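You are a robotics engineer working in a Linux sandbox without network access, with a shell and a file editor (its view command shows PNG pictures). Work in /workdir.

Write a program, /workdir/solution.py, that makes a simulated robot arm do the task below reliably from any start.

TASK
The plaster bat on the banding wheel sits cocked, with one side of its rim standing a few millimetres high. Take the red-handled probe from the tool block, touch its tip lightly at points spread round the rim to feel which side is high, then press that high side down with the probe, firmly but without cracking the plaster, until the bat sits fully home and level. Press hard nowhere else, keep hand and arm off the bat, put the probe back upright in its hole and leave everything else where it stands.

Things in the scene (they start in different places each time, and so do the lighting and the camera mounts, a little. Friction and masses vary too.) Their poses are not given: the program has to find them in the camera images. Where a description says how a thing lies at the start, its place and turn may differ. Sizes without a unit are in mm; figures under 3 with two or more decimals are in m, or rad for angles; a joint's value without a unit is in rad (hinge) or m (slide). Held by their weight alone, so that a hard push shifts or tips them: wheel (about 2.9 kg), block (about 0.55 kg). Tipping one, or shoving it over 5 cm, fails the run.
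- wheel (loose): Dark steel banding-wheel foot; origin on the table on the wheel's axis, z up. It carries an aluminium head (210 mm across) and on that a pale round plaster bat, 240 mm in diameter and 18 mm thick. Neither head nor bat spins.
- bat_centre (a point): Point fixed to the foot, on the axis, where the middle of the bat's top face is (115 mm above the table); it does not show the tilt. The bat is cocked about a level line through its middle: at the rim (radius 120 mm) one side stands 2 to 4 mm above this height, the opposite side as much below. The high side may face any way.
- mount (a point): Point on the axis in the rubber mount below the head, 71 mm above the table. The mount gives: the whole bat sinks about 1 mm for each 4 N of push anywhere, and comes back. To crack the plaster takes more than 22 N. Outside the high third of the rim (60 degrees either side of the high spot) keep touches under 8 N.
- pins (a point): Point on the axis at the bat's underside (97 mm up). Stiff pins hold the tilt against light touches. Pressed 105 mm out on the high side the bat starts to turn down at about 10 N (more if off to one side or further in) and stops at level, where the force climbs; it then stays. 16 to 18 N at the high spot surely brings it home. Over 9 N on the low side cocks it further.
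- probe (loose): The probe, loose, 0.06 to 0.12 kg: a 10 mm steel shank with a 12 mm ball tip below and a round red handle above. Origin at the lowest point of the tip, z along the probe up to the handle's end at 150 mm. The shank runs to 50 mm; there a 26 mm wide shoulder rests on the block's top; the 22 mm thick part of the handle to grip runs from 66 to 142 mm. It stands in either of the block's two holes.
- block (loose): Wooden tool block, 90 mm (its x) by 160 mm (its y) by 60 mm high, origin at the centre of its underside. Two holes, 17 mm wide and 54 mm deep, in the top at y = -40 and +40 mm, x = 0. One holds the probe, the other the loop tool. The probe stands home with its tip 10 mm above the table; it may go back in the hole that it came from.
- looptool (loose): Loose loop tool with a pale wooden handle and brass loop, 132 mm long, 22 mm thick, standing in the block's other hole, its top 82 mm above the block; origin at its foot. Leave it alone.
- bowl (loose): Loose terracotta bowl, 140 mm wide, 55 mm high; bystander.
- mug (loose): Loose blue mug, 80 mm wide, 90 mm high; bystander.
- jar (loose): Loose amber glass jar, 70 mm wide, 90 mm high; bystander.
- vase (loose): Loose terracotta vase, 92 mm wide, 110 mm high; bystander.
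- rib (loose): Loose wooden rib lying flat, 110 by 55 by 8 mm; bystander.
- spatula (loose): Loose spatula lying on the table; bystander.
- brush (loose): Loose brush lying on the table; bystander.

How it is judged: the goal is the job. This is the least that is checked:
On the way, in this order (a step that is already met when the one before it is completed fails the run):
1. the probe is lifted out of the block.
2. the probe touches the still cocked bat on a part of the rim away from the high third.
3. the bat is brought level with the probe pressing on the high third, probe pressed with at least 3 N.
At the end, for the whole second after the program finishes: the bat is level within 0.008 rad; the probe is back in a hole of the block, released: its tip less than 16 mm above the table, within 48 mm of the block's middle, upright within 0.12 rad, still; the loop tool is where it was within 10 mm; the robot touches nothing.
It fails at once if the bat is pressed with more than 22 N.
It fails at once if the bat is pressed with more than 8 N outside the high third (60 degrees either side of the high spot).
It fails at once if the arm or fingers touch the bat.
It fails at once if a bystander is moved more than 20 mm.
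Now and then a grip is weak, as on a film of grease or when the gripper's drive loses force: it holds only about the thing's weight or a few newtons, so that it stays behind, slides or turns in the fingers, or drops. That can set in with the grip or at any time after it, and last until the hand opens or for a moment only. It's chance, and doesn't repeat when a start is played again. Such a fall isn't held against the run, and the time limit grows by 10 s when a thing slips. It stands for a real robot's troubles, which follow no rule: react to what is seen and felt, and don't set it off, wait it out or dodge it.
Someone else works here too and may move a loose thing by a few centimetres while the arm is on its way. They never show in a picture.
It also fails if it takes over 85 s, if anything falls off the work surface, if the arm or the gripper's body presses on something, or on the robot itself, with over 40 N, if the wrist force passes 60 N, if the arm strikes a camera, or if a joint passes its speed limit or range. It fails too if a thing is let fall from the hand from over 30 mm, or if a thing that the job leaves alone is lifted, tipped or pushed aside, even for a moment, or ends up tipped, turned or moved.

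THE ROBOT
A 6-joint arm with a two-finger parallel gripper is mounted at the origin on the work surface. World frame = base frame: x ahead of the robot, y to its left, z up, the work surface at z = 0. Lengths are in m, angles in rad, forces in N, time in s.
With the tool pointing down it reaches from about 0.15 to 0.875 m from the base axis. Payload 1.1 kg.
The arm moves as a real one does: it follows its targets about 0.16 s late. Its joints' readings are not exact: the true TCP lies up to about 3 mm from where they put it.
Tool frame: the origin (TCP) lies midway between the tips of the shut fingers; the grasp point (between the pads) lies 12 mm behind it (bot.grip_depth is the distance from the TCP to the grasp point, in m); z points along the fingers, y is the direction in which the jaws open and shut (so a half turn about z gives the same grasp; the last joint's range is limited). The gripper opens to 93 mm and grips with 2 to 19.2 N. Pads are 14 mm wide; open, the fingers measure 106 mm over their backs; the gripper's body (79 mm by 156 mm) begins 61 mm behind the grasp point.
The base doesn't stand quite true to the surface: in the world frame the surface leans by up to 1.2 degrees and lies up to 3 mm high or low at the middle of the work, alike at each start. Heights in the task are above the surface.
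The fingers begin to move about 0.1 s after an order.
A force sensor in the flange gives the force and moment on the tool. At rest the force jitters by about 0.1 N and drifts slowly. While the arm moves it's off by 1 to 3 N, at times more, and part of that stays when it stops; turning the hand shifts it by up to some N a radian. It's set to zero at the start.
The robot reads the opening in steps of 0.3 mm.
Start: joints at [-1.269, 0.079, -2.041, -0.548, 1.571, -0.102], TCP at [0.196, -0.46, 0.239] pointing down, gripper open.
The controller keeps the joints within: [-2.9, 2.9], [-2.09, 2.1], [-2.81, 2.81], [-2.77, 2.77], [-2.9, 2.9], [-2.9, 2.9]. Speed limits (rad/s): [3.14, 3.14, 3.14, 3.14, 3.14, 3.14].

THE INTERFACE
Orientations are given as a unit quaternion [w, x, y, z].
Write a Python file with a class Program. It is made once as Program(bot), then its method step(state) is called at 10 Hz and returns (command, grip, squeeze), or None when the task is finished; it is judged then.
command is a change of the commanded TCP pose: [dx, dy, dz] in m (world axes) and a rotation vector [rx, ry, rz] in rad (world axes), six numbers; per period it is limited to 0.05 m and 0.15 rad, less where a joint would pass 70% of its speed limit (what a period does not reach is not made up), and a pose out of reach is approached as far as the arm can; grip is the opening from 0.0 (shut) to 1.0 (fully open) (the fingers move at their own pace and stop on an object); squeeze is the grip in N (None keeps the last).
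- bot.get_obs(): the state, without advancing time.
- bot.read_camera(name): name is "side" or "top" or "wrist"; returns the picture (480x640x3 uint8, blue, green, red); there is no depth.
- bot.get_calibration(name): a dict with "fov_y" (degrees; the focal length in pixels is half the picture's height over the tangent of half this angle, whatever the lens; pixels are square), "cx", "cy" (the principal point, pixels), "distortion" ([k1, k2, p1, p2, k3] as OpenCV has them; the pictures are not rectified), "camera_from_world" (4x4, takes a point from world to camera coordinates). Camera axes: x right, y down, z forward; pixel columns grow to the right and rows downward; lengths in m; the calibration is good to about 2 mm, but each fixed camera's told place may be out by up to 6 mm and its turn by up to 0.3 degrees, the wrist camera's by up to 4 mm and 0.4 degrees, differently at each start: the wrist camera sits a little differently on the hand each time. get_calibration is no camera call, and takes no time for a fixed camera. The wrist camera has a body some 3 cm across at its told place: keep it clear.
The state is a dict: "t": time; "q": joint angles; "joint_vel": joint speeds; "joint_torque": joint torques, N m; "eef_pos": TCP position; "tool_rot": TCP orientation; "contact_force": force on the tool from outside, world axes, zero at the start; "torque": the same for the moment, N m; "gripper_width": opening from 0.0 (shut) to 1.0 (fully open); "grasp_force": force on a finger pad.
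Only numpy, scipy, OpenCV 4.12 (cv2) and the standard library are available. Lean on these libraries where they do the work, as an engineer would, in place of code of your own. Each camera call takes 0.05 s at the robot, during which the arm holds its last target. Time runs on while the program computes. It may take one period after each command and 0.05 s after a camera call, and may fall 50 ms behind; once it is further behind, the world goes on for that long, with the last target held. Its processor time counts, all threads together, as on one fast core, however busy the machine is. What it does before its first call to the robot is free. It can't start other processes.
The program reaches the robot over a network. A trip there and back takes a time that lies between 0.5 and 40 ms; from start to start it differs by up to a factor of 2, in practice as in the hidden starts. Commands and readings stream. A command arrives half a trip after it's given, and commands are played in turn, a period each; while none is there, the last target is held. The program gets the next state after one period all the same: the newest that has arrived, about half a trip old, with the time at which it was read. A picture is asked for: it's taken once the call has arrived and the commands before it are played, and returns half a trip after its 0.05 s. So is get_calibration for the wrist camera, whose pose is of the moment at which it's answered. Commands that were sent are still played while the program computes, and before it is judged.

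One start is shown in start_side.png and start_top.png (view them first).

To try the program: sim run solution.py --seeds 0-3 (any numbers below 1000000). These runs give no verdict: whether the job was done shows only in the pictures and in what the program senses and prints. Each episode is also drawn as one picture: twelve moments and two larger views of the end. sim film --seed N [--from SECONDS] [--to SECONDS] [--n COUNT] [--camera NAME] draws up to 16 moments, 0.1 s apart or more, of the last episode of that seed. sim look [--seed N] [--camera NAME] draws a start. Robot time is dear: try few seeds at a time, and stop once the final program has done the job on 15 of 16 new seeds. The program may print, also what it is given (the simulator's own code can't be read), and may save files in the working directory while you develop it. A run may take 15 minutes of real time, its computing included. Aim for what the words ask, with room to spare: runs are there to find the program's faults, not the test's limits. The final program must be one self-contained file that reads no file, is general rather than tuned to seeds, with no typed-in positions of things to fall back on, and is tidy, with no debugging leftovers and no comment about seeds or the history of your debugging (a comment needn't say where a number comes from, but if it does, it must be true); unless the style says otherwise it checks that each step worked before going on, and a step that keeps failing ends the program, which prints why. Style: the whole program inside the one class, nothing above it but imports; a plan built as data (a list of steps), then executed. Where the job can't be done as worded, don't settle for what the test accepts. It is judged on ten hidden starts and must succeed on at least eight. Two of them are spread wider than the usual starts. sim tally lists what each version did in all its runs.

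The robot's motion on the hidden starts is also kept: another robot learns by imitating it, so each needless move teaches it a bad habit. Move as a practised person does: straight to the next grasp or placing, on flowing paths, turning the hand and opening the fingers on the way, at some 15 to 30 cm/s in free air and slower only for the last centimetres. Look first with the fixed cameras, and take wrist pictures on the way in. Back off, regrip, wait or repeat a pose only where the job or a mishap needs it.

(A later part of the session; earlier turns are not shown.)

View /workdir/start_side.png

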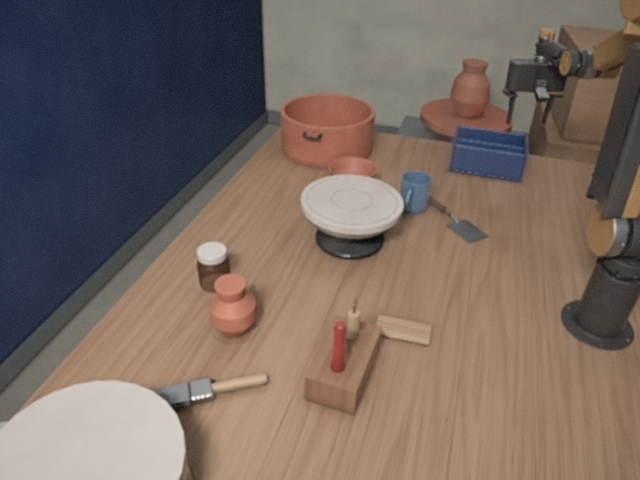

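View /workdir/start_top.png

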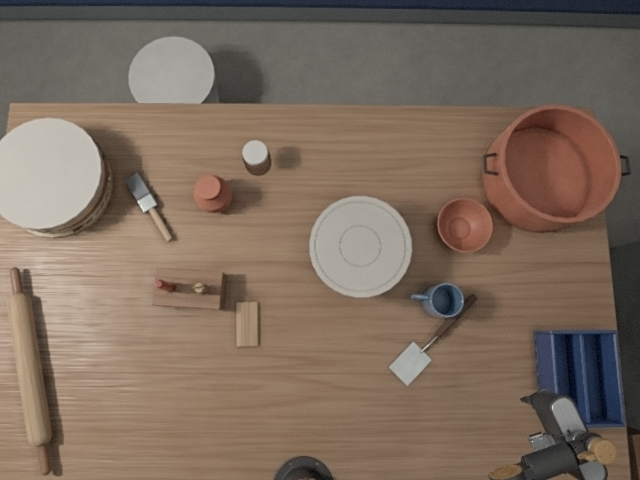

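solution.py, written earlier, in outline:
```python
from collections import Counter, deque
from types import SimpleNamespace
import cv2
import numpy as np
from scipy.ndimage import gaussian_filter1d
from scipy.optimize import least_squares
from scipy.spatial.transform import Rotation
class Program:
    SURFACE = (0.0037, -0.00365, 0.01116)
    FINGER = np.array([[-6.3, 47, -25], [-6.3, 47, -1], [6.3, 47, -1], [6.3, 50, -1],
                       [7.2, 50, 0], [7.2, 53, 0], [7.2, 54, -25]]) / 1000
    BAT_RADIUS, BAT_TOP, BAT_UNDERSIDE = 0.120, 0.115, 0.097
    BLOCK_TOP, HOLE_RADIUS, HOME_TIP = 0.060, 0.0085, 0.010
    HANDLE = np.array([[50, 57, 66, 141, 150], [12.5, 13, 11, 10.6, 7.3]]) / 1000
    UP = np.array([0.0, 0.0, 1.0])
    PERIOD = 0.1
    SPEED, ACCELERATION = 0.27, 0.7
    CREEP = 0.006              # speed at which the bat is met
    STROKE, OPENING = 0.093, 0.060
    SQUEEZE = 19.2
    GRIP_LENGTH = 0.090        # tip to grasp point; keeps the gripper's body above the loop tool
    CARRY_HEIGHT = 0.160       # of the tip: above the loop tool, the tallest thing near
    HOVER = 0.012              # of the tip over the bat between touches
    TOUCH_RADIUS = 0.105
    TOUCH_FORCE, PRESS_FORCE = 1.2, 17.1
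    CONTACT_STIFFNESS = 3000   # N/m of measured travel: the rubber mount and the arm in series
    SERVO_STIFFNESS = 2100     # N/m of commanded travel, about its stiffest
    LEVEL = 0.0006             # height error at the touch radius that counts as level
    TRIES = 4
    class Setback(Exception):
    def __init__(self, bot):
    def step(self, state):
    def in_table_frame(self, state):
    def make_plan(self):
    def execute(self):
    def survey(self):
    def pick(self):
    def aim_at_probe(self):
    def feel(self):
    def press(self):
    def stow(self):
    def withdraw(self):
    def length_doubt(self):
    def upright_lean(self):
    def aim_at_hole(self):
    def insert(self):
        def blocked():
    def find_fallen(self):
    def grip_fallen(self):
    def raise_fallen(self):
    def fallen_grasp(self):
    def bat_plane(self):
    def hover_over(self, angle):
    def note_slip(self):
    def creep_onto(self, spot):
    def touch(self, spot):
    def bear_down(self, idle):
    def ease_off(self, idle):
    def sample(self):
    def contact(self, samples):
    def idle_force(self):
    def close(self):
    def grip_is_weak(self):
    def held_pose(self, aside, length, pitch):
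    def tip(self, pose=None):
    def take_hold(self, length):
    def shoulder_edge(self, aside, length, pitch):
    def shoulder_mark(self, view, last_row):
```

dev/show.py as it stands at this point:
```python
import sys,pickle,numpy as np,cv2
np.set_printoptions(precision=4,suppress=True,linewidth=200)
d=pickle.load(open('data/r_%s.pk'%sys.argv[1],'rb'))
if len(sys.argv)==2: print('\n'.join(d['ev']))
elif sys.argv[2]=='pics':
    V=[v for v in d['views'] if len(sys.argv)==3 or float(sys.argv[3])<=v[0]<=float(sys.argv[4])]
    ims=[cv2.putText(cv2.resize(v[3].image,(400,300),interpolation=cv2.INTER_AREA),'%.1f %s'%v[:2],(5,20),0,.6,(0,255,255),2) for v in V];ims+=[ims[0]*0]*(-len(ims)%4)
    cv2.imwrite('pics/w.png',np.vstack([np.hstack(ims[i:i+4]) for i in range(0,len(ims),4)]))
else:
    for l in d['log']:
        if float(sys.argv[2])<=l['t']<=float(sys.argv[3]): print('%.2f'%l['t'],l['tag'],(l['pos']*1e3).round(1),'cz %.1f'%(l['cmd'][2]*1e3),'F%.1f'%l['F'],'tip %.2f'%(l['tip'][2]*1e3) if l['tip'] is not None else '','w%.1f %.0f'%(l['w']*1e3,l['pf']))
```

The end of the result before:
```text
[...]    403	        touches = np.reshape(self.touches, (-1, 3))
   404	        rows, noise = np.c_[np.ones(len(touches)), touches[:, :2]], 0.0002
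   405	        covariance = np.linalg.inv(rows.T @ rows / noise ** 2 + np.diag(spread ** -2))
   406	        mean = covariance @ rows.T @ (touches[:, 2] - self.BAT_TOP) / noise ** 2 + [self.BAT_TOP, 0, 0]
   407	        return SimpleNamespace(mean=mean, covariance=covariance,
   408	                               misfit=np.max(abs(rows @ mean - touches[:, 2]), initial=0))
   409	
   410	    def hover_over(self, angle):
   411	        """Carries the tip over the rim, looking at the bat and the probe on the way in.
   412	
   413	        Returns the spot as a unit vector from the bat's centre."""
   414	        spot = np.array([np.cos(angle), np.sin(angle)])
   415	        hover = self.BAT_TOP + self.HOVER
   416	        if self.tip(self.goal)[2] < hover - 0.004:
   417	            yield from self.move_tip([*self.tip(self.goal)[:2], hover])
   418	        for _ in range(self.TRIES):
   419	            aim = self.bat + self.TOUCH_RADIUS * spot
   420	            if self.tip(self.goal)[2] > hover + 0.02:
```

```bash
cd /workdir; sed -n '410,$p' solution.py; cat > dev/t9.py <<'E'
import sys;sys.path.insert(0,'.')
import pickle,numpy as np,glob
from types import SimpleNamespace as N
from solution import Program
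P=Program(N(grip_depth=.0115))
for id in '209072 218288 311241 387434 757518'.split():
    V=pickle.load(open('data/r_%s.pk'%id,'rb'))['views'];t=V[0][3];ref=P.standing_probe(V[4][3],.01)
    for o in P.handle_outlines(t,False): print(id,len(o),((P.at_height(t,P.rays(t,o.mean(0)),.14)[0]-ref)[:2]*1e3).round())
E
python3 dev/t9.py
```

```text
    def hover_over(self, angle):
        """Carries the tip over the rim, looking at the bat and the probe on the way in.

        Returns the spot as a unit vector from the bat's centre."""
        spot = np.array([np.cos(angle), np.sin(angle)])
        hover = self.BAT_TOP + self.HOVER
        if self.tip(self.goal)[2] < hover - 0.004:
            yield from self.move_tip([*self.tip(self.goal)[:2], hover])
        for _ in range(self.TRIES):
            aim = self.bat + self.TOUCH_RADIUS * spot
            if self.tip(self.goal)[2] > hover + 0.02:
                yield from self.move_tip([*aim, self.tip(self.goal)[2]], lead=0.4)
                yield from self.move_tip([*aim, hover + 0.005], lead=0.05)
            else:
                yield from self.move_tip([*aim, hover], lead=0.05)
            view = self.look("wrist")
            if self.probe_shifted(view, 1.7 if self.touches else 3.0):
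                self.note_slip()
            found = self.first_found(self.find_bat(v, self.bat) for v in self.views_from(view))
            if found is None:
                raise self.Setback("the bat is not to be seen")
            jump = np.linalg.norm(found - self.bat)
            if jump > 0.003:
                self.bat = found
            if jump > 0.012:
                # The wheel was moved, perhaps before the last touch landed.
                self.touches = self.touches[:-1]
            else:
                return spot
        raise self.Setback("the bat does not keep still")

    def note_slip(self):
        """A slip spoils the touches so far; a second one, or a large one, calls for a fresh grip."""
        self.touches = []
        self.slips += 1
        self.regrip = (self.slips > 1 or self.grip_is_weak() or abs(self.hold.pitch) > 0.05
                       or self.hold.length > self.GRIP_LENGTH + 0.008)
        if self.regrip:
            raise self.Setback("the probe slips in the fingers")

    def creep_onto(self, spot):
        """Comes down slowly until the tip feels the bat; returns the (height, force) samples."""
        plane, row = self.bat_plane(), np.r_[1, spot]
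        height = plane.mean @ row
        doubt = 1.7 * np.sqrt(row @ plane.covariance @ row) + 3 * plane.misfit + 0.0014
        yield from self.move_tip([*(self.bat + self.TOUCH_RADIUS * spot), height + doubt], speed=0.08)
        samples = []
        while self.tip()[2] > height - doubt - 0.004:
            idle = self.idle_force()
            yield from self.nudge(-self.CREEP)
            samples.append(self.sample())
            # The force reading is still restless from the move for the first few periods.
            if self.now.force - idle > self.TOUCH_FORCE * (1 if len(samples) > 3 else 1.8):
                self.catch_up()
                return samples
        raise self.Setback("the tip does not meet the bat")

    def touch(self, spot):
        """A light touch, which leaves the tip on its way up.

        Returns the bat's height and how far the probe gave way in the fingers."""
        samples = yield from self.creep_onto(spot)
        self.start_stroke(self.goal + [0, 0, self.BAT_TOP + self.HOVER - self.tip(self.goal)[2], 0, 0])
        for _ in range(2):
            yield from self.tick()
            samples.append(self.sample())
        height, idle = self.contact(samples)
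        unloaded = [z + max(force - idle, 0) / self.CONTACT_STIFFNESS for z, force in samples[-4:]]
        return height, min(unloaded[:2]) - unloaded[-1]

    def bear_down(self, idle):
        """Raises the load to the pressing force and holds it until the bat has stopped moving."""
        recent = deque([self.CREEP * self.PERIOD] * 4, maxlen=4)
        steady, peak, deadline, floor = 0, 0, self.now.t + 9, self.tip()[2] - 0.030
        while steady < 3:
            load = self.now.force - idle
            peak = max(peak, load)
            if load < peak - 6 or self.now.t > deadline or self.tip()[2] < floor:
                raise self.Setback("the pressing force does not build up")
            still = abs(self.now.pos[2] - self.history[-2].pos[2]) < 0.00015
            steady = steady + 1 if still and load > self.PRESS_FORCE - 1 else 0
            # The arm lags, so the travel still to come from the last few commands is counted in.
            lacking = (self.PRESS_FORCE - load) / self.SERVO_STIFFNESS - np.dot(recent, [0.3, 0.7, 1, 1])
            recent.append(np.clip(0.8 * lacking, -0.0005, 0.0009))
            yield from self.nudge(-recent[-1] / self.PERIOD)

    def ease_off(self, idle):
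        """Takes most of the load off; returns the height to which the pressed spot is coming back."""
        heights = []
        for _ in range(30):
            yield from self.nudge(0.012)
            load = self.now.force - idle
            heights.append(self.tip()[2] + load / self.CONTACT_STIFFNESS)
            if load < 5:
                break
        return np.mean(heights[-3:])

    def sample(self):
        return self.tip()[2], self.now.force

    def contact(self, samples):
        """Fits 'no load, then a spring' to the samples; returns the height of first contact and the idle force."""
        heights, forces = np.transpose(samples[-10:])
        trials = heights.min() + np.arange(0, 0.003, 0.00002)
        idle = forces - self.CONTACT_STIFFNESS * np.maximum(trials[:, None] - heights, 0)
        best = np.argmin(idle.std(axis=1))
        return trials[best], idle[best].mean()

    def idle_force(self):
        return np.median([past.force for past in self.history])

    # ------------------------------------------------------------------ the probe in the hand

    def close(self):
        self.opening, self.squeeze = 0.0, self.SQUEEZE
        yield from self.wait(0.4)
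        for _ in range(8):
            if abs(self.now.width - self.history[-2].width) < 0.0005:
                break
            yield from self.tick()
        if not 0.016 < self.now.width < 0.028 or self.grip_is_weak():
            self.opening = self.OPENING
            yield from self.wait(0.4)
            raise self.Setback("the fingers have no firm hold of the handle")

    def grip_is_weak(self):
        return self.now.pad_force < 0.75 * self.SQUEEZE

    def held_pose(self, aside, length, pitch):
        """The probe's pose in the tool frame; it can slide along itself and turn about the jaws' axis."""
        axis = np.array([-np.sin(pitch), 0, -np.cos(pitch)])
        return np.array([aside, 0, -self.bot.grip_depth]) - length * axis, axis

    def tip(self, pose=None):
        """Where the tip is by the arm's readings, or will be at a commanded pose."""
        pos, rot = (self.now.pos, self.now.rot) if pose is None else (pose[:3] + self.sag, self.orientation(pose))
        return pos + rot.apply(self.held_pose(self.hold.aside, self.hold.length, self.hold.pitch)[0])

    def take_hold(self, length):
        """Notes how the upright probe lies in the hand, and how that looks, to notice any later slip."""
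        expected = self.project(self.wrist, self.shoulder_edge(0.0, length, 0.0))[0, 1]
        mark = self.shoulder_mark(self.look("wrist"), expected)
        centred, shifted = [self.length_at(mark, aside, 0.0) for aside in (0.0, 0.001)]
        aside = 0.001 * (length - centred) / (shifted - centred)
        if abs(aside) > 0.006:
            self.opening = self.OPENING
            raise self.Setback("the probe is not seen between the fingers")
        self.hold = SimpleNamespace(aside=aside, length=length, pitch=0.0, exact=True, mark=mark[1], last_mark=mark[1])
        self.place, self.touches, self.slips, self.regrip = "hand", [], 0, False

    def shoulder_edge(self, aside, length, pitch):
        """The point of the held probe's shoulder that stands out furthest in the wrist picture."""
        tip, axis = self.held_pose(aside, length, pitch)
        height, radius = self.HANDLE[:, 0]
        return tip + height * axis + radius * np.array([-axis[2], 0, axis[0]])

    def shoulder_mark(self, view, last_row):
        """The pixel of that point: the top of the arc at which the redness ends."""
        left = int(self.project(self.wrist, self.shoulder_edge(0.0, 0.11, 0.0))[0, 0]) - 32
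        blue, green, red = cv2.split(view.image[:360, left:left + 65].astype(np.float32) + 10)
        crimson = np.log(red * blue / green ** 2)
        rows, cols = np.mgrid[-12:13, -16:17]
        depth = rows - cols ** 2 / 62
        kernel = depth * np.exp(-depth ** 2 / 8)
        step = cv2.filter2D(crimson, -1, kernel / kernel[kernel > 0].sum())[:, 20:45]
        familiar = 1 + 0.6 * (abs(np.arange(360) - last_row) < 8)
        score = step * familiar[:, None]
        score[:80] = score[340:] = 0
        row, col = np.unravel_index(np.argmax(score), score.shape)
        peak = np.maximum(step[row - 3:row + 4, col] - 0.6 * step[row, col], 1e-6)
        return np.array([left + 20 + col, row + np.average(np.arange(-3, 4), weights=peak)])

    def length_at(self, mark, aside, pitch):
        """The length of the held probe below the grasp point that puts the shoulder's far edge on the mark."""
        x, _, z = self.rays(self.wrist, mark)[0]
        normal = np.array([z, 0, -x])
        axis = self.held_pose(aside, 0.0, pitch)[1]
        return normal @ (self.shoulder_edge(aside, 0.0, pitch) - self.wrist.pos) / (normal @ axis)

    def probe_shifted(self, view, pixels=3.0):
        """Whether the probe has slid or turned in the fingers since the last look; if so, notes how it lies now."""
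        hold = self.hold
        mark = self.shoulder_mark(view, hold.last_mark)
        last, hold.last_mark = hold.last_mark, mark[1]
        if abs(mark[1] - last) < pixels and abs(mark[1] - hold.mark) < 4:
            return False
        hold.mark, hold.exact = mark[1], False
        # The shoulder's edge leaves one freedom, between sliding and turning. The handle's outline
        # narrows that down and the ball at the tip settles it.
        pitches = np.arange(-0.4, 0.9, 0.005)
        poses = [(hold.aside, self.length_at(mark, hold.aside, pitch), pitch) for pitch in pitches]
        poses = [pose for pose in poses if 0.070 < pose[1] < 0.160]
        outlines = [outline for outline in self.handle_outlines(view) if len(outline) > 100]
        if poses and outlines:
            rays = self.rays(self.wrist, outlines[0][::6])
            misfit = np.array([np.mean(np.minimum(abs(self.handle_miss(self.wrist.pos, rays, *self.held_pose(*pose)))
                                                  * view.lens[0, 0], 10)) for pose in poses])
            balls = np.array([tip + 0.006 * axis for tip, axis in (self.held_pose(*pose) for pose in poses)])
            turn = np.minimum(abs(np.array(poses)[:, 2] - hold.pitch), 0.05)
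            score = self.ball_contrast(view, balls) - 0.3 * np.maximum(misfit, misfit.min() + 0.8) - 2 * turn
            _, hold.length, hold.pitch = poses[np.argmax(score)]
        return True

    def ball_contrast(self, view, balls):
        """For ball centres in the tool frame, how clearly (0 to 1) the picture shows the ball's far edge."""
        colour = np.log(cv2.GaussianBlur(view.image.astype(np.float32), (0, 0), 0.8) + 20)
        angles = np.radians(np.arange(-10, 191, 12.5))
        outward = np.c_[np.cos(angles), -np.sin(angles)]
        radii = 0.006 * view.lens[0, 0] / np.linalg.norm(balls - self.wrist.pos, axis=1)
        centres = self.project(self.wrist, balls)
        contrast = []
        for sideways in range(-3, 4):
            inner, outer = [cv2.remap(colour, (centres[:, None] + [sideways, 0] + (radii[:, None, None] + gap)
                                               * outward).astype(np.float32), None, cv2.INTER_LINEAR)
                            for gap in (-1.3, 1.3)]
            contrast.append(np.linalg.norm(np.tanh((inner - outer) / 0.1).mean(1), axis=1) / np.sqrt(3))
        return np.max(contrast, axis=0)

    # ------------------------------------------------------------------ moving

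    @staticmethod
    def bearing(point):
        return np.arctan2(point[1], point[0])

    @staticmethod
    def wrapped(angle):
        return (angle + np.pi) % (2 * np.pi) - np.pi

    @staticmethod
    def orientation(pose):
        """A hand pose is (x, y, z, heading, lean); at a lean equal to the probe's pitch, the probe is upright."""
        return Rotation.from_euler("ZXY", [pose[3], np.pi, -pose[4]])

    def start_stroke(self, goal, speed=SPEED):
        """Adds a stroke with a trapezoidal speed to those under way; overlapping strokes round the corners."""
        change = goal - self.goal
        length = max(np.linalg.norm(change[:3]), 0.25 * np.linalg.norm(change[3:]), 1e-6)
        ramp = min(speed / self.ACCELERATION, np.sqrt(length / self.ACCELERATION))
        duration = length / (self.ACCELERATION * ramp) + ramp
        self.strokes.append(SimpleNamespace(change=change, ramp=ramp, duration=duration, time=0.0))
        self.goal = goal
        return self.strokes[-1]

    def advance(self):
        """The pose to command after one more period of all strokes."""
        pose = self.goal.copy()
        for stroke in self.strokes:
            stroke.time = t = min(stroke.time + self.PERIOD, stroke.duration)
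            ramp, cruise = stroke.ramp, stroke.duration - stroke.ramp
            share = (t ** 2 - max(t - ramp, 0) ** 2 - max(t - cruise, 0) ** 2) / (2 * ramp * cruise)
            pose -= (1 - share) * stroke.change
        self.strokes = [stroke for stroke in self.strokes if stroke.time < stroke.duration]
        return pose

    def pose_at(self, pos, heading, lean):
        return np.r_[pos - self.sag, self.goal[3] if heading is None else heading,
                     self.goal[4] if lean is None else lean]

    def move(self, pos, heading=None, lean=None, speed=SPEED, lead=0.0, until=None):
        """Moves the TCP; returns `lead` seconds before the stroke's end, or halts as soon as until() holds."""
        stroke = self.start_stroke(self.pose_at(pos, heading, lean), speed)
        while stroke.duration - stroke.time > lead + 1e-6:
            yield from self.tick()
            if until is not None and until():
                self.halt()
                return

    def move_tip(self, tip, heading=None, lean=None, **how):
        offset = self.tip(self.pose_at(np.zeros(3), heading, lean))
        yield from self.move(tip - offset, heading, lean, **how)

    def nudge(self, velocity):
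        """One period of slow vertical motion."""
        self.goal = self.goal + [0, 0, velocity * self.PERIOD, 0, 0]
        yield from self.tick()

    def catch_up(self):
        """Accounts for sideways travel that the controller left out, as it does at the edge of the arm's reach."""
        offset = (self.now.pos - self.sent[:3])[:2]
        if np.linalg.norm(offset - self.sag[:2]) > 0.004:
            self.sag = np.r_[offset, self.sag[2]]

    def halt(self):
        self.strokes, self.goal = [], self.sent

    def wait(self, seconds):
        for _ in range(round(seconds / self.PERIOD)):
< truncated lines 288-314 >
...ide camera."""
        yield view
        yield self.look("side")

    @staticmethod
    def first_found(results):
        return next((result for result in results if result is not None), None)

    def camera_pose(self, calibration):
        pose, back = np.linalg.inv(calibration["camera_from_world"]), self.table_rot.inv()
        return back * Rotation.from_matrix(pose[:3, :3]), back.apply(pose[:3, 3] - self.table_pos)

    @staticmethod
    def make_view(image, calibration, rot, pos, on_wrist):
        """A picture with its lens and the camera's pose in the table frame."""
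        focal = image.shape[0] / 2 / np.tan(np.radians(calibration["fov_y"]) / 2)
        lens = np.array([[focal, 0, calibration["cx"]], [0, focal, calibration["cy"]], [0, 0, 1]])
        return SimpleNamespace(image=image, lens=lens, rot=rot, pos=pos, on_wrist=on_wrist,
                               distortion=np.asarray(calibration["distortion"], float))

    @staticmethod
    def project(view, points):
        local = view.rot.inv().apply(np.reshape(points, (-1, 3)) - view.pos)
        return cv2.projectPoints(local, np.zeros(3), np.zeros(3), view.lens, view.distortion)[0][:, 0]

    @staticmethod
    def rays(view, pixels):
        flat = cv2.undistortPoints(np.reshape(pixels, (-1, 1, 2)).astype(float), view.lens,
                                   view.distortion)[:, 0]
        rays = view.rot.apply(np.c_[flat, np.ones(len(flat))])
        return rays / np.linalg.norm(rays, axis=1, keepdims=True)

    @staticmethod
    def at_height(view, rays, z):
        return view.pos + rays * (z - view.pos[2]) / rays[:, 2:]

    def camera_offset(self, view):
        """The error of the wrist camera's told place, from where the open fingertips appear.

        The view's pose is in the tool frame, and so is the result."""
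        grey = cv2.cvtColor(view.image, cv2.COLOR_BGR2GRAY).astype(np.float32)
        grey = cv2.GaussianBlur(np.log(grey + 30), (0, 0), 1.0)
        slope = np.dstack(np.gradient(grey)[::-1])
        shifts = np.mgrid[-24:25, -24:25].reshape(2, -1).T
        corners, seen = [], []
        for side in (1, -1):
            outline = self.FINGER * [1, side, 1]
            pixels = self.project(view, outline)
            score = 0
            for a, b in zip(pixels, pixels[1:]):
                length = np.linalg.norm(b - a)
                outward = side * np.array([b[1] - a[1], a[0] - b[0]]) / length
                along = np.linspace(a, b, 2 + int(min(length, 36) / 2))[1:-1]
                at = np.rint(along + shifts[:, None]).astype(int)
                score = score + np.clip(slope[at[..., 1], at[..., 0]] @ outward, -0.1, 0.1).sum(1)
            corners.append(outline[1:6])
            seen.append(pixels[1:6] + shifts[np.argmax(score)])
        corners, seen = np.vstack(corners), np.vstack(seen)
        fit = least_squares(lambda d: np.r_[(self.project(view, corners - d) - seen).ravel() / 2,
                                            d / 0.003], np.zeros(3), x_scale=0.001)
        return fit.x if np.linalg.norm(fit.x) < 0.008 and fit.cost < 12 else np.zeros(3)

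    # ------------------------------------------------------------------ finding the probe

    @staticmethod
    def handle_outlines(view, drop_clay=True):
        """Outlines (pixels) of the crimson patches in a picture, the reddest first."""
        smooth = cv2.GaussianBlur(view.image.astype(np.float32), (0, 0), 0.8) + 4
        blue, green, red = cv2.split(smooth)
        crimson = np.log(red * blue / green ** 2)
        hue = (green - blue) / np.maximum(red - blue, 1)
        reddish = (crimson > 0.13) & (hue < 0.3) & (red - green > 13) & (green > 0.85 * blue)
        # Terracotta is as orange as the handle's sides, which mirror the wood, but it comes in broad patches.
        broad, thin = [np.ones((n, n), np.uint8) for n in ((31, 5) if view.on_wrist else (13, 3))]
        if drop_clay:
            clay = cv2.morphologyEx((reddish & (hue > 0.2)).astype(np.uint8), cv2.MORPH_OPEN, broad)
            reddish &= (cv2.dilate(clay, broad) == 0) | (hue < 0.19)
        mask = cv2.morphologyEx(reddish.astype(np.uint8), cv2.MORPH_OPEN, thin)
        count, labels = cv2.connectedComponents(mask)
        strong = np.bincount(labels[(crimson > 0.36) & (hue < 0.16) & (mask > 0)], minlength=count)
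        outlines = []
        for label in np.argsort(-strong)[:3]:
            if strong[label] < 4:
                break
            contour = max(cv2.findContours((labels == label).astype(np.uint8), cv2.RETR_EXTERNAL,
                                           cv2.CHAIN_APPROX_NONE)[0], key=len)
            if len(contour) < 20:
                continue
            # The colour fades towards the handle's sides, so move each point out to the sharpest edge.
            reach = 1 + 0.15 * cv2.contourArea(contour) / len(contour)
            points = gaussian_filter1d(contour[:, 0].astype(float), reach, axis=0, mode="wrap")
            outward = (np.roll(points, 1, 0) - np.roll(points, -1, 0))[:, ::-1] * [1, -1]
            outward /= np.linalg.norm(outward, axis=1, keepdims=True) + 1e-9
            steps = np.arange(-1.5, reach + 1, 0.25)
            lines = (points[:, None] + steps[:, None] * outward[:, None]).astype(np.float32)
            colour = np.log(cv2.remap(smooth, lines, None, cv2.INTER_CUBIC, borderMode=cv2.BORDER_REPLICATE) + 20)
            colour = np.dstack([colour[..., 1], 3 * (colour[..., 2] + colour[..., 0] - 2 * colour[..., 1])])
            edge = np.linalg.norm(gaussian_filter1d(colour, 2, axis=1, order=1, mode="nearest"), axis=2)
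            edge = gaussian_filter1d(edge, 1, axis=0, mode="wrap")
            pixels = lines[np.arange(len(lines)), np.argmax(edge, axis=1)]
            limit = [635, 450] if view.on_wrist else [637, 477]
            pixels = pixels[np.all((points > 3) & (points < limit), axis=1)]
            if len(pixels) >= 20:
                outlines.append(pixels)
        return outlines

    def handle_miss(self, origin, rays, tip, axis):
        """The angle by which each ray passes outside the handle (negative: through it)."""
        heights, radii = self.HANDLE
        start, rise = (origin - tip) @ axis, rays @ axis
        offset, across = origin - tip - start * axis, rays - np.outer(rise, axis)
        nearest = -(across @ offset) / np.maximum((across ** 2).sum(1), 1e-9)
        reach = np.c_[nearest, (heights - start) / np.where(abs(rise) < 1e-6, 1e-6, rise)[:, None]]
        height = start + reach * rise[:, None]
        radius = np.linalg.norm(offset + reach[..., None] * across[:, None], axis=2)
        miss = radius - np.interp(height, heights, radii)
        beyond = np.maximum(heights[0] - height, height - heights[-1])
        miss = np.where(beyond > 1e-9, np.maximum(miss, beyond), miss)
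        return miss.min(1) / np.linalg.norm(tip + 0.1 * axis - origin)

    def fit_probe(self, sightings, pose_of, guess, spread):
        """Fits pose_of(parameters) to (view, outline) pairs, starting from a guess with the given spread.

        Returns the parameters and the outlines' mean misfit in pixels."""
        bundles = [(view, self.rays(view, outline[::max(1, len(outline) // 90)])) for view, outline in sightings]

        def misfit(p):
            tip, axis = pose_of(guess + p * spread)
            miss = np.concatenate([self.handle_miss(view.pos, rays, tip, axis) * view.lens[0, 0]
                                   for view, rays in bundles])
            # Reflections eat into the outline, so points well inside the handle count for less.
            return np.maximum(miss, 0.3 * miss - 1)

        fit = least_squares(lambda p: np.r_[misfit(p) / 1.5, p], np.zeros(len(spread)),
                            loss="soft_l1", ftol=1e-3, max_nfev=20)
        return guess + fit.x * spread, float(np.mean(abs(misfit(fit.x))))

    def standing_probe(self, view, height, near=None, within=0.12):
        """The tip of the probe, if one picture shows it upright with its tip at that height, or None."""
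        for outline in (o for drop_clay in (False, True) for o in self.handle_outlines(view, drop_clay)[:2]):
            middle = self.rays(view, (outline.min(0) + outline.max(0)) / 2)
            guess = self.at_height(view, middle, height + 0.1)[0, :2]
            if near is not None and np.linalg.norm(guess - near) > within + 0.05:
                continue
            spot, misfit = self.fit_probe([(view, outline)], lambda p: (np.r_[p, height], self.UP),
                                          guess, [0.05, 0.05])
            ends = np.clip(self.project(view, [[*spot, height + 0.05], [*spot, height + 0.15]]), 0, [640, 450])
            whole = np.linalg.norm(np.ptp(outline, axis=0)) > 0.9 * np.linalg.norm(ends[1] - ends[0])
            close = near is None or np.linalg.norm(spot - near) < within
            if whole and close and misfit < (3.0 if view.on_wrist else 1.6):
                return np.r_[spot, height]
        return None

    def upright_probe(self, wrist, side):
        """The tip of a probe that left the hand but stands, in its hole or on the table, block or bat; or None."""
        for view in (wrist, side):
            home = self.standing_probe(view, self.HOME_TIP, self.hole, 0.015)
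            if home is not None:
                return home
        for height in (0.0, self.BLOCK_TOP, self.BAT_TOP):
            spot = self.standing_probe(side, height)
            if spot is not None and self.standing_probe(wrist, height, spot[:2], 0.020) is not None:
                return spot
        return None

    @staticmethod
    def lying_pose(lie):
        """The pose of a probe that lies as (x, y, z of the handle's middle, bearing, elevation of its axis)."""
        axis = np.array([np.cos(lie[3]) * np.cos(lie[4]), np.sin(lie[3]) * np.cos(lie[4]), np.sin(lie[4])])
        return lie[:3] - 0.1 * axis, axis

    def fit_fallen(self, sightings, lie):
        """Refines a lie, trying the tip at either end; returns it and the misfit."""
        turned = np.r_[lie[:3], lie[3] + np.pi, -lie[4]]
        return min((self.fit_probe(sightings, self.lying_pose, guess, [0.03, 0.03, 0.01, 0.3, 0.05])
                    for guess in (lie, turned)), key=lambda fit: fit[1])

    def fallen_probe(self, views):
        """How the probe lies according to at least two of the pictures, or None."""
        sightings = [(view, outline) for view in views for outline in self.handle_outlines(view)[:1]]
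        guesses = []
        for view, outline in sightings:
            for support in (0, self.BLOCK_TOP, self.BAT_TOP):
                flat = self.at_height(view, self.rays(view, outline), support + 0.012)
                (x, y), (long, wide), angle = cv2.minAreaRect(flat[:, :2].astype(np.float32))
                lie = np.array([x, y, support + 0.012, np.radians(angle + 90 * (wide > long)), 0])
                misses = [np.mean(abs(self.handle_miss(other.pos, self.rays(other, pixels), *self.lying_pose(lie))))
                          for other, pixels in sightings]
                guesses.append((sorted(misses)[:2], misses, lie))
        if len(sightings) < 2:
            return None
        _, misses, lie = min(guesses, key=lambda guess: sum(guess[0]))
        lie, misfit = self.fit_fallen([sightings[i] for i in np.argsort(misses)[:2]], lie)
        return lie if misfit < 4 else None

    # ------------------------------------------------------------------ finding the bat and the hole

    def find_bat(self, view, near=None):
        """The bat's centre (x, y) from the outline of a pale disc of its size, or None."""
        hsv = cv2.cvtColor(cv2.GaussianBlur(view.image, (0, 0), 1.0), cv2.COLOR_BGR2HSV)
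        pale = ((hsv[..., 1] < 58) & (hsv[..., 2] > 0.55 * np.median(hsv[..., 2]))).astype(np.uint8)
        pale &= (hsv[..., 2] > np.median(hsv[..., 2]) * (0.7 if view.on_wrist else 1.1))
        contours = [c[:, 0] for c in cv2.findContours(pale, cv2.RETR_EXTERNAL, cv2.CHAIN_APPROX_NONE)[0]
                    if len(c) > 150]
        best = None
        for contour in contours:
            inner = np.all((contour > 2) & (contour < [637, 477]), axis=1)
            rays = self.rays(view, contour)
            top = self.at_height(view, rays, self.BAT_TOP - 0.002)[:, :2]
            under = self.at_height(view, rays, self.BAT_UNDERSIDE + 0.002)[:, :2]
            tangent = np.roll(top, -8, 0) - np.roll(top, 8, 0)
            inward = tangent[:, ::-1] * [1, -1] / (np.linalg.norm(tangent, axis=1, keepdims=True) + 1e-9)
            pick = np.flatnonzero(inner)[::max(1, inner.sum() // 200)]
            top, under = top[pick], under[pick]
            votes = top - self.BAT_RADIUS * inward[pick]
            if near is not None:
                votes = votes[np.linalg.norm(votes - near, axis=1) < 0.09]
            if len(votes) < 10:
                continue

            def misfit(centre):
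                return np.minimum(np.linalg.norm(top - centre, axis=-1),
                                  np.linalg.norm(under - centre, axis=-1)) - self.BAT_RADIUS

            guess = votes[np.argmax((abs(misfit(votes[:, None])) < 0.004).sum(1))]
            centre = least_squares(misfit, guess, loss="cauchy", f_scale=0.0015, x_scale=0.01).x
            rim = top[abs(misfit(centre)) < 0.0035] - centre
            arc = len(np.unique(np.arctan2(rim[:, 1], rim[:, 0]) // np.radians(10))) * 10
            if arc >= (100 if view.on_wrist else 200) and (best is None or arc > best[0]):
                best = arc, centre
        return None if best is None else best[1]

    def find_hole(self, view, near):
        """The empty hole's centre (x, y): a dark round spot of its size on plain wood, or None."""
        pitch, half = 0.0005, 160
        coarse = np.linspace(-half, half, 33) * pitch
        xs, ys = np.meshgrid(near[0] + coarse, near[1] + coarse)
        grid = self.project(view, np.dstack([xs, ys, np.full_like(xs, self.BLOCK_TOP)])).reshape(33, 33, 2)
        index = (np.mgrid[:2 * half + 1, :2 * half + 1] / 10).astype(np.float32)
        pixels = cv2.remap(grid.astype(np.float32), index[1], index[0], cv2.INTER_LINEAR)
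        patch = cv2.remap(view.image, pixels, None, cv2.INTER_LINEAR).astype(np.float32)
        shade = np.log(patch[..., 2] + 8)
        radius = np.hypot(*np.mgrid[-30:31, -30:31]) * pitch

        def mean(image, inner, outer):
            kernel = ((radius >= inner) & (radius < outer)).astype(np.float32)
            return cv2.filter2D(image, -1, kernel / kernel.sum())

        wood = mean(shade, 0.0105, 0.0145)
        rough = np.sqrt(np.maximum(mean(shade ** 2, 0.0105, 0.0145) - wood ** 2, 0))
        score = wood - mean(shade, 0, self.HOLE_RADIUS) - 1.5 * rough
        row, col = np.unravel_index(np.argmax(score[30:-30, 30:-30]), score[30:-30, 30:-30].shape)
        if score[row + 30, col + 30] < 0.25:
            return None
        return np.asarray(near) + (np.array([col, row]) + 30 - half) * pitch
```

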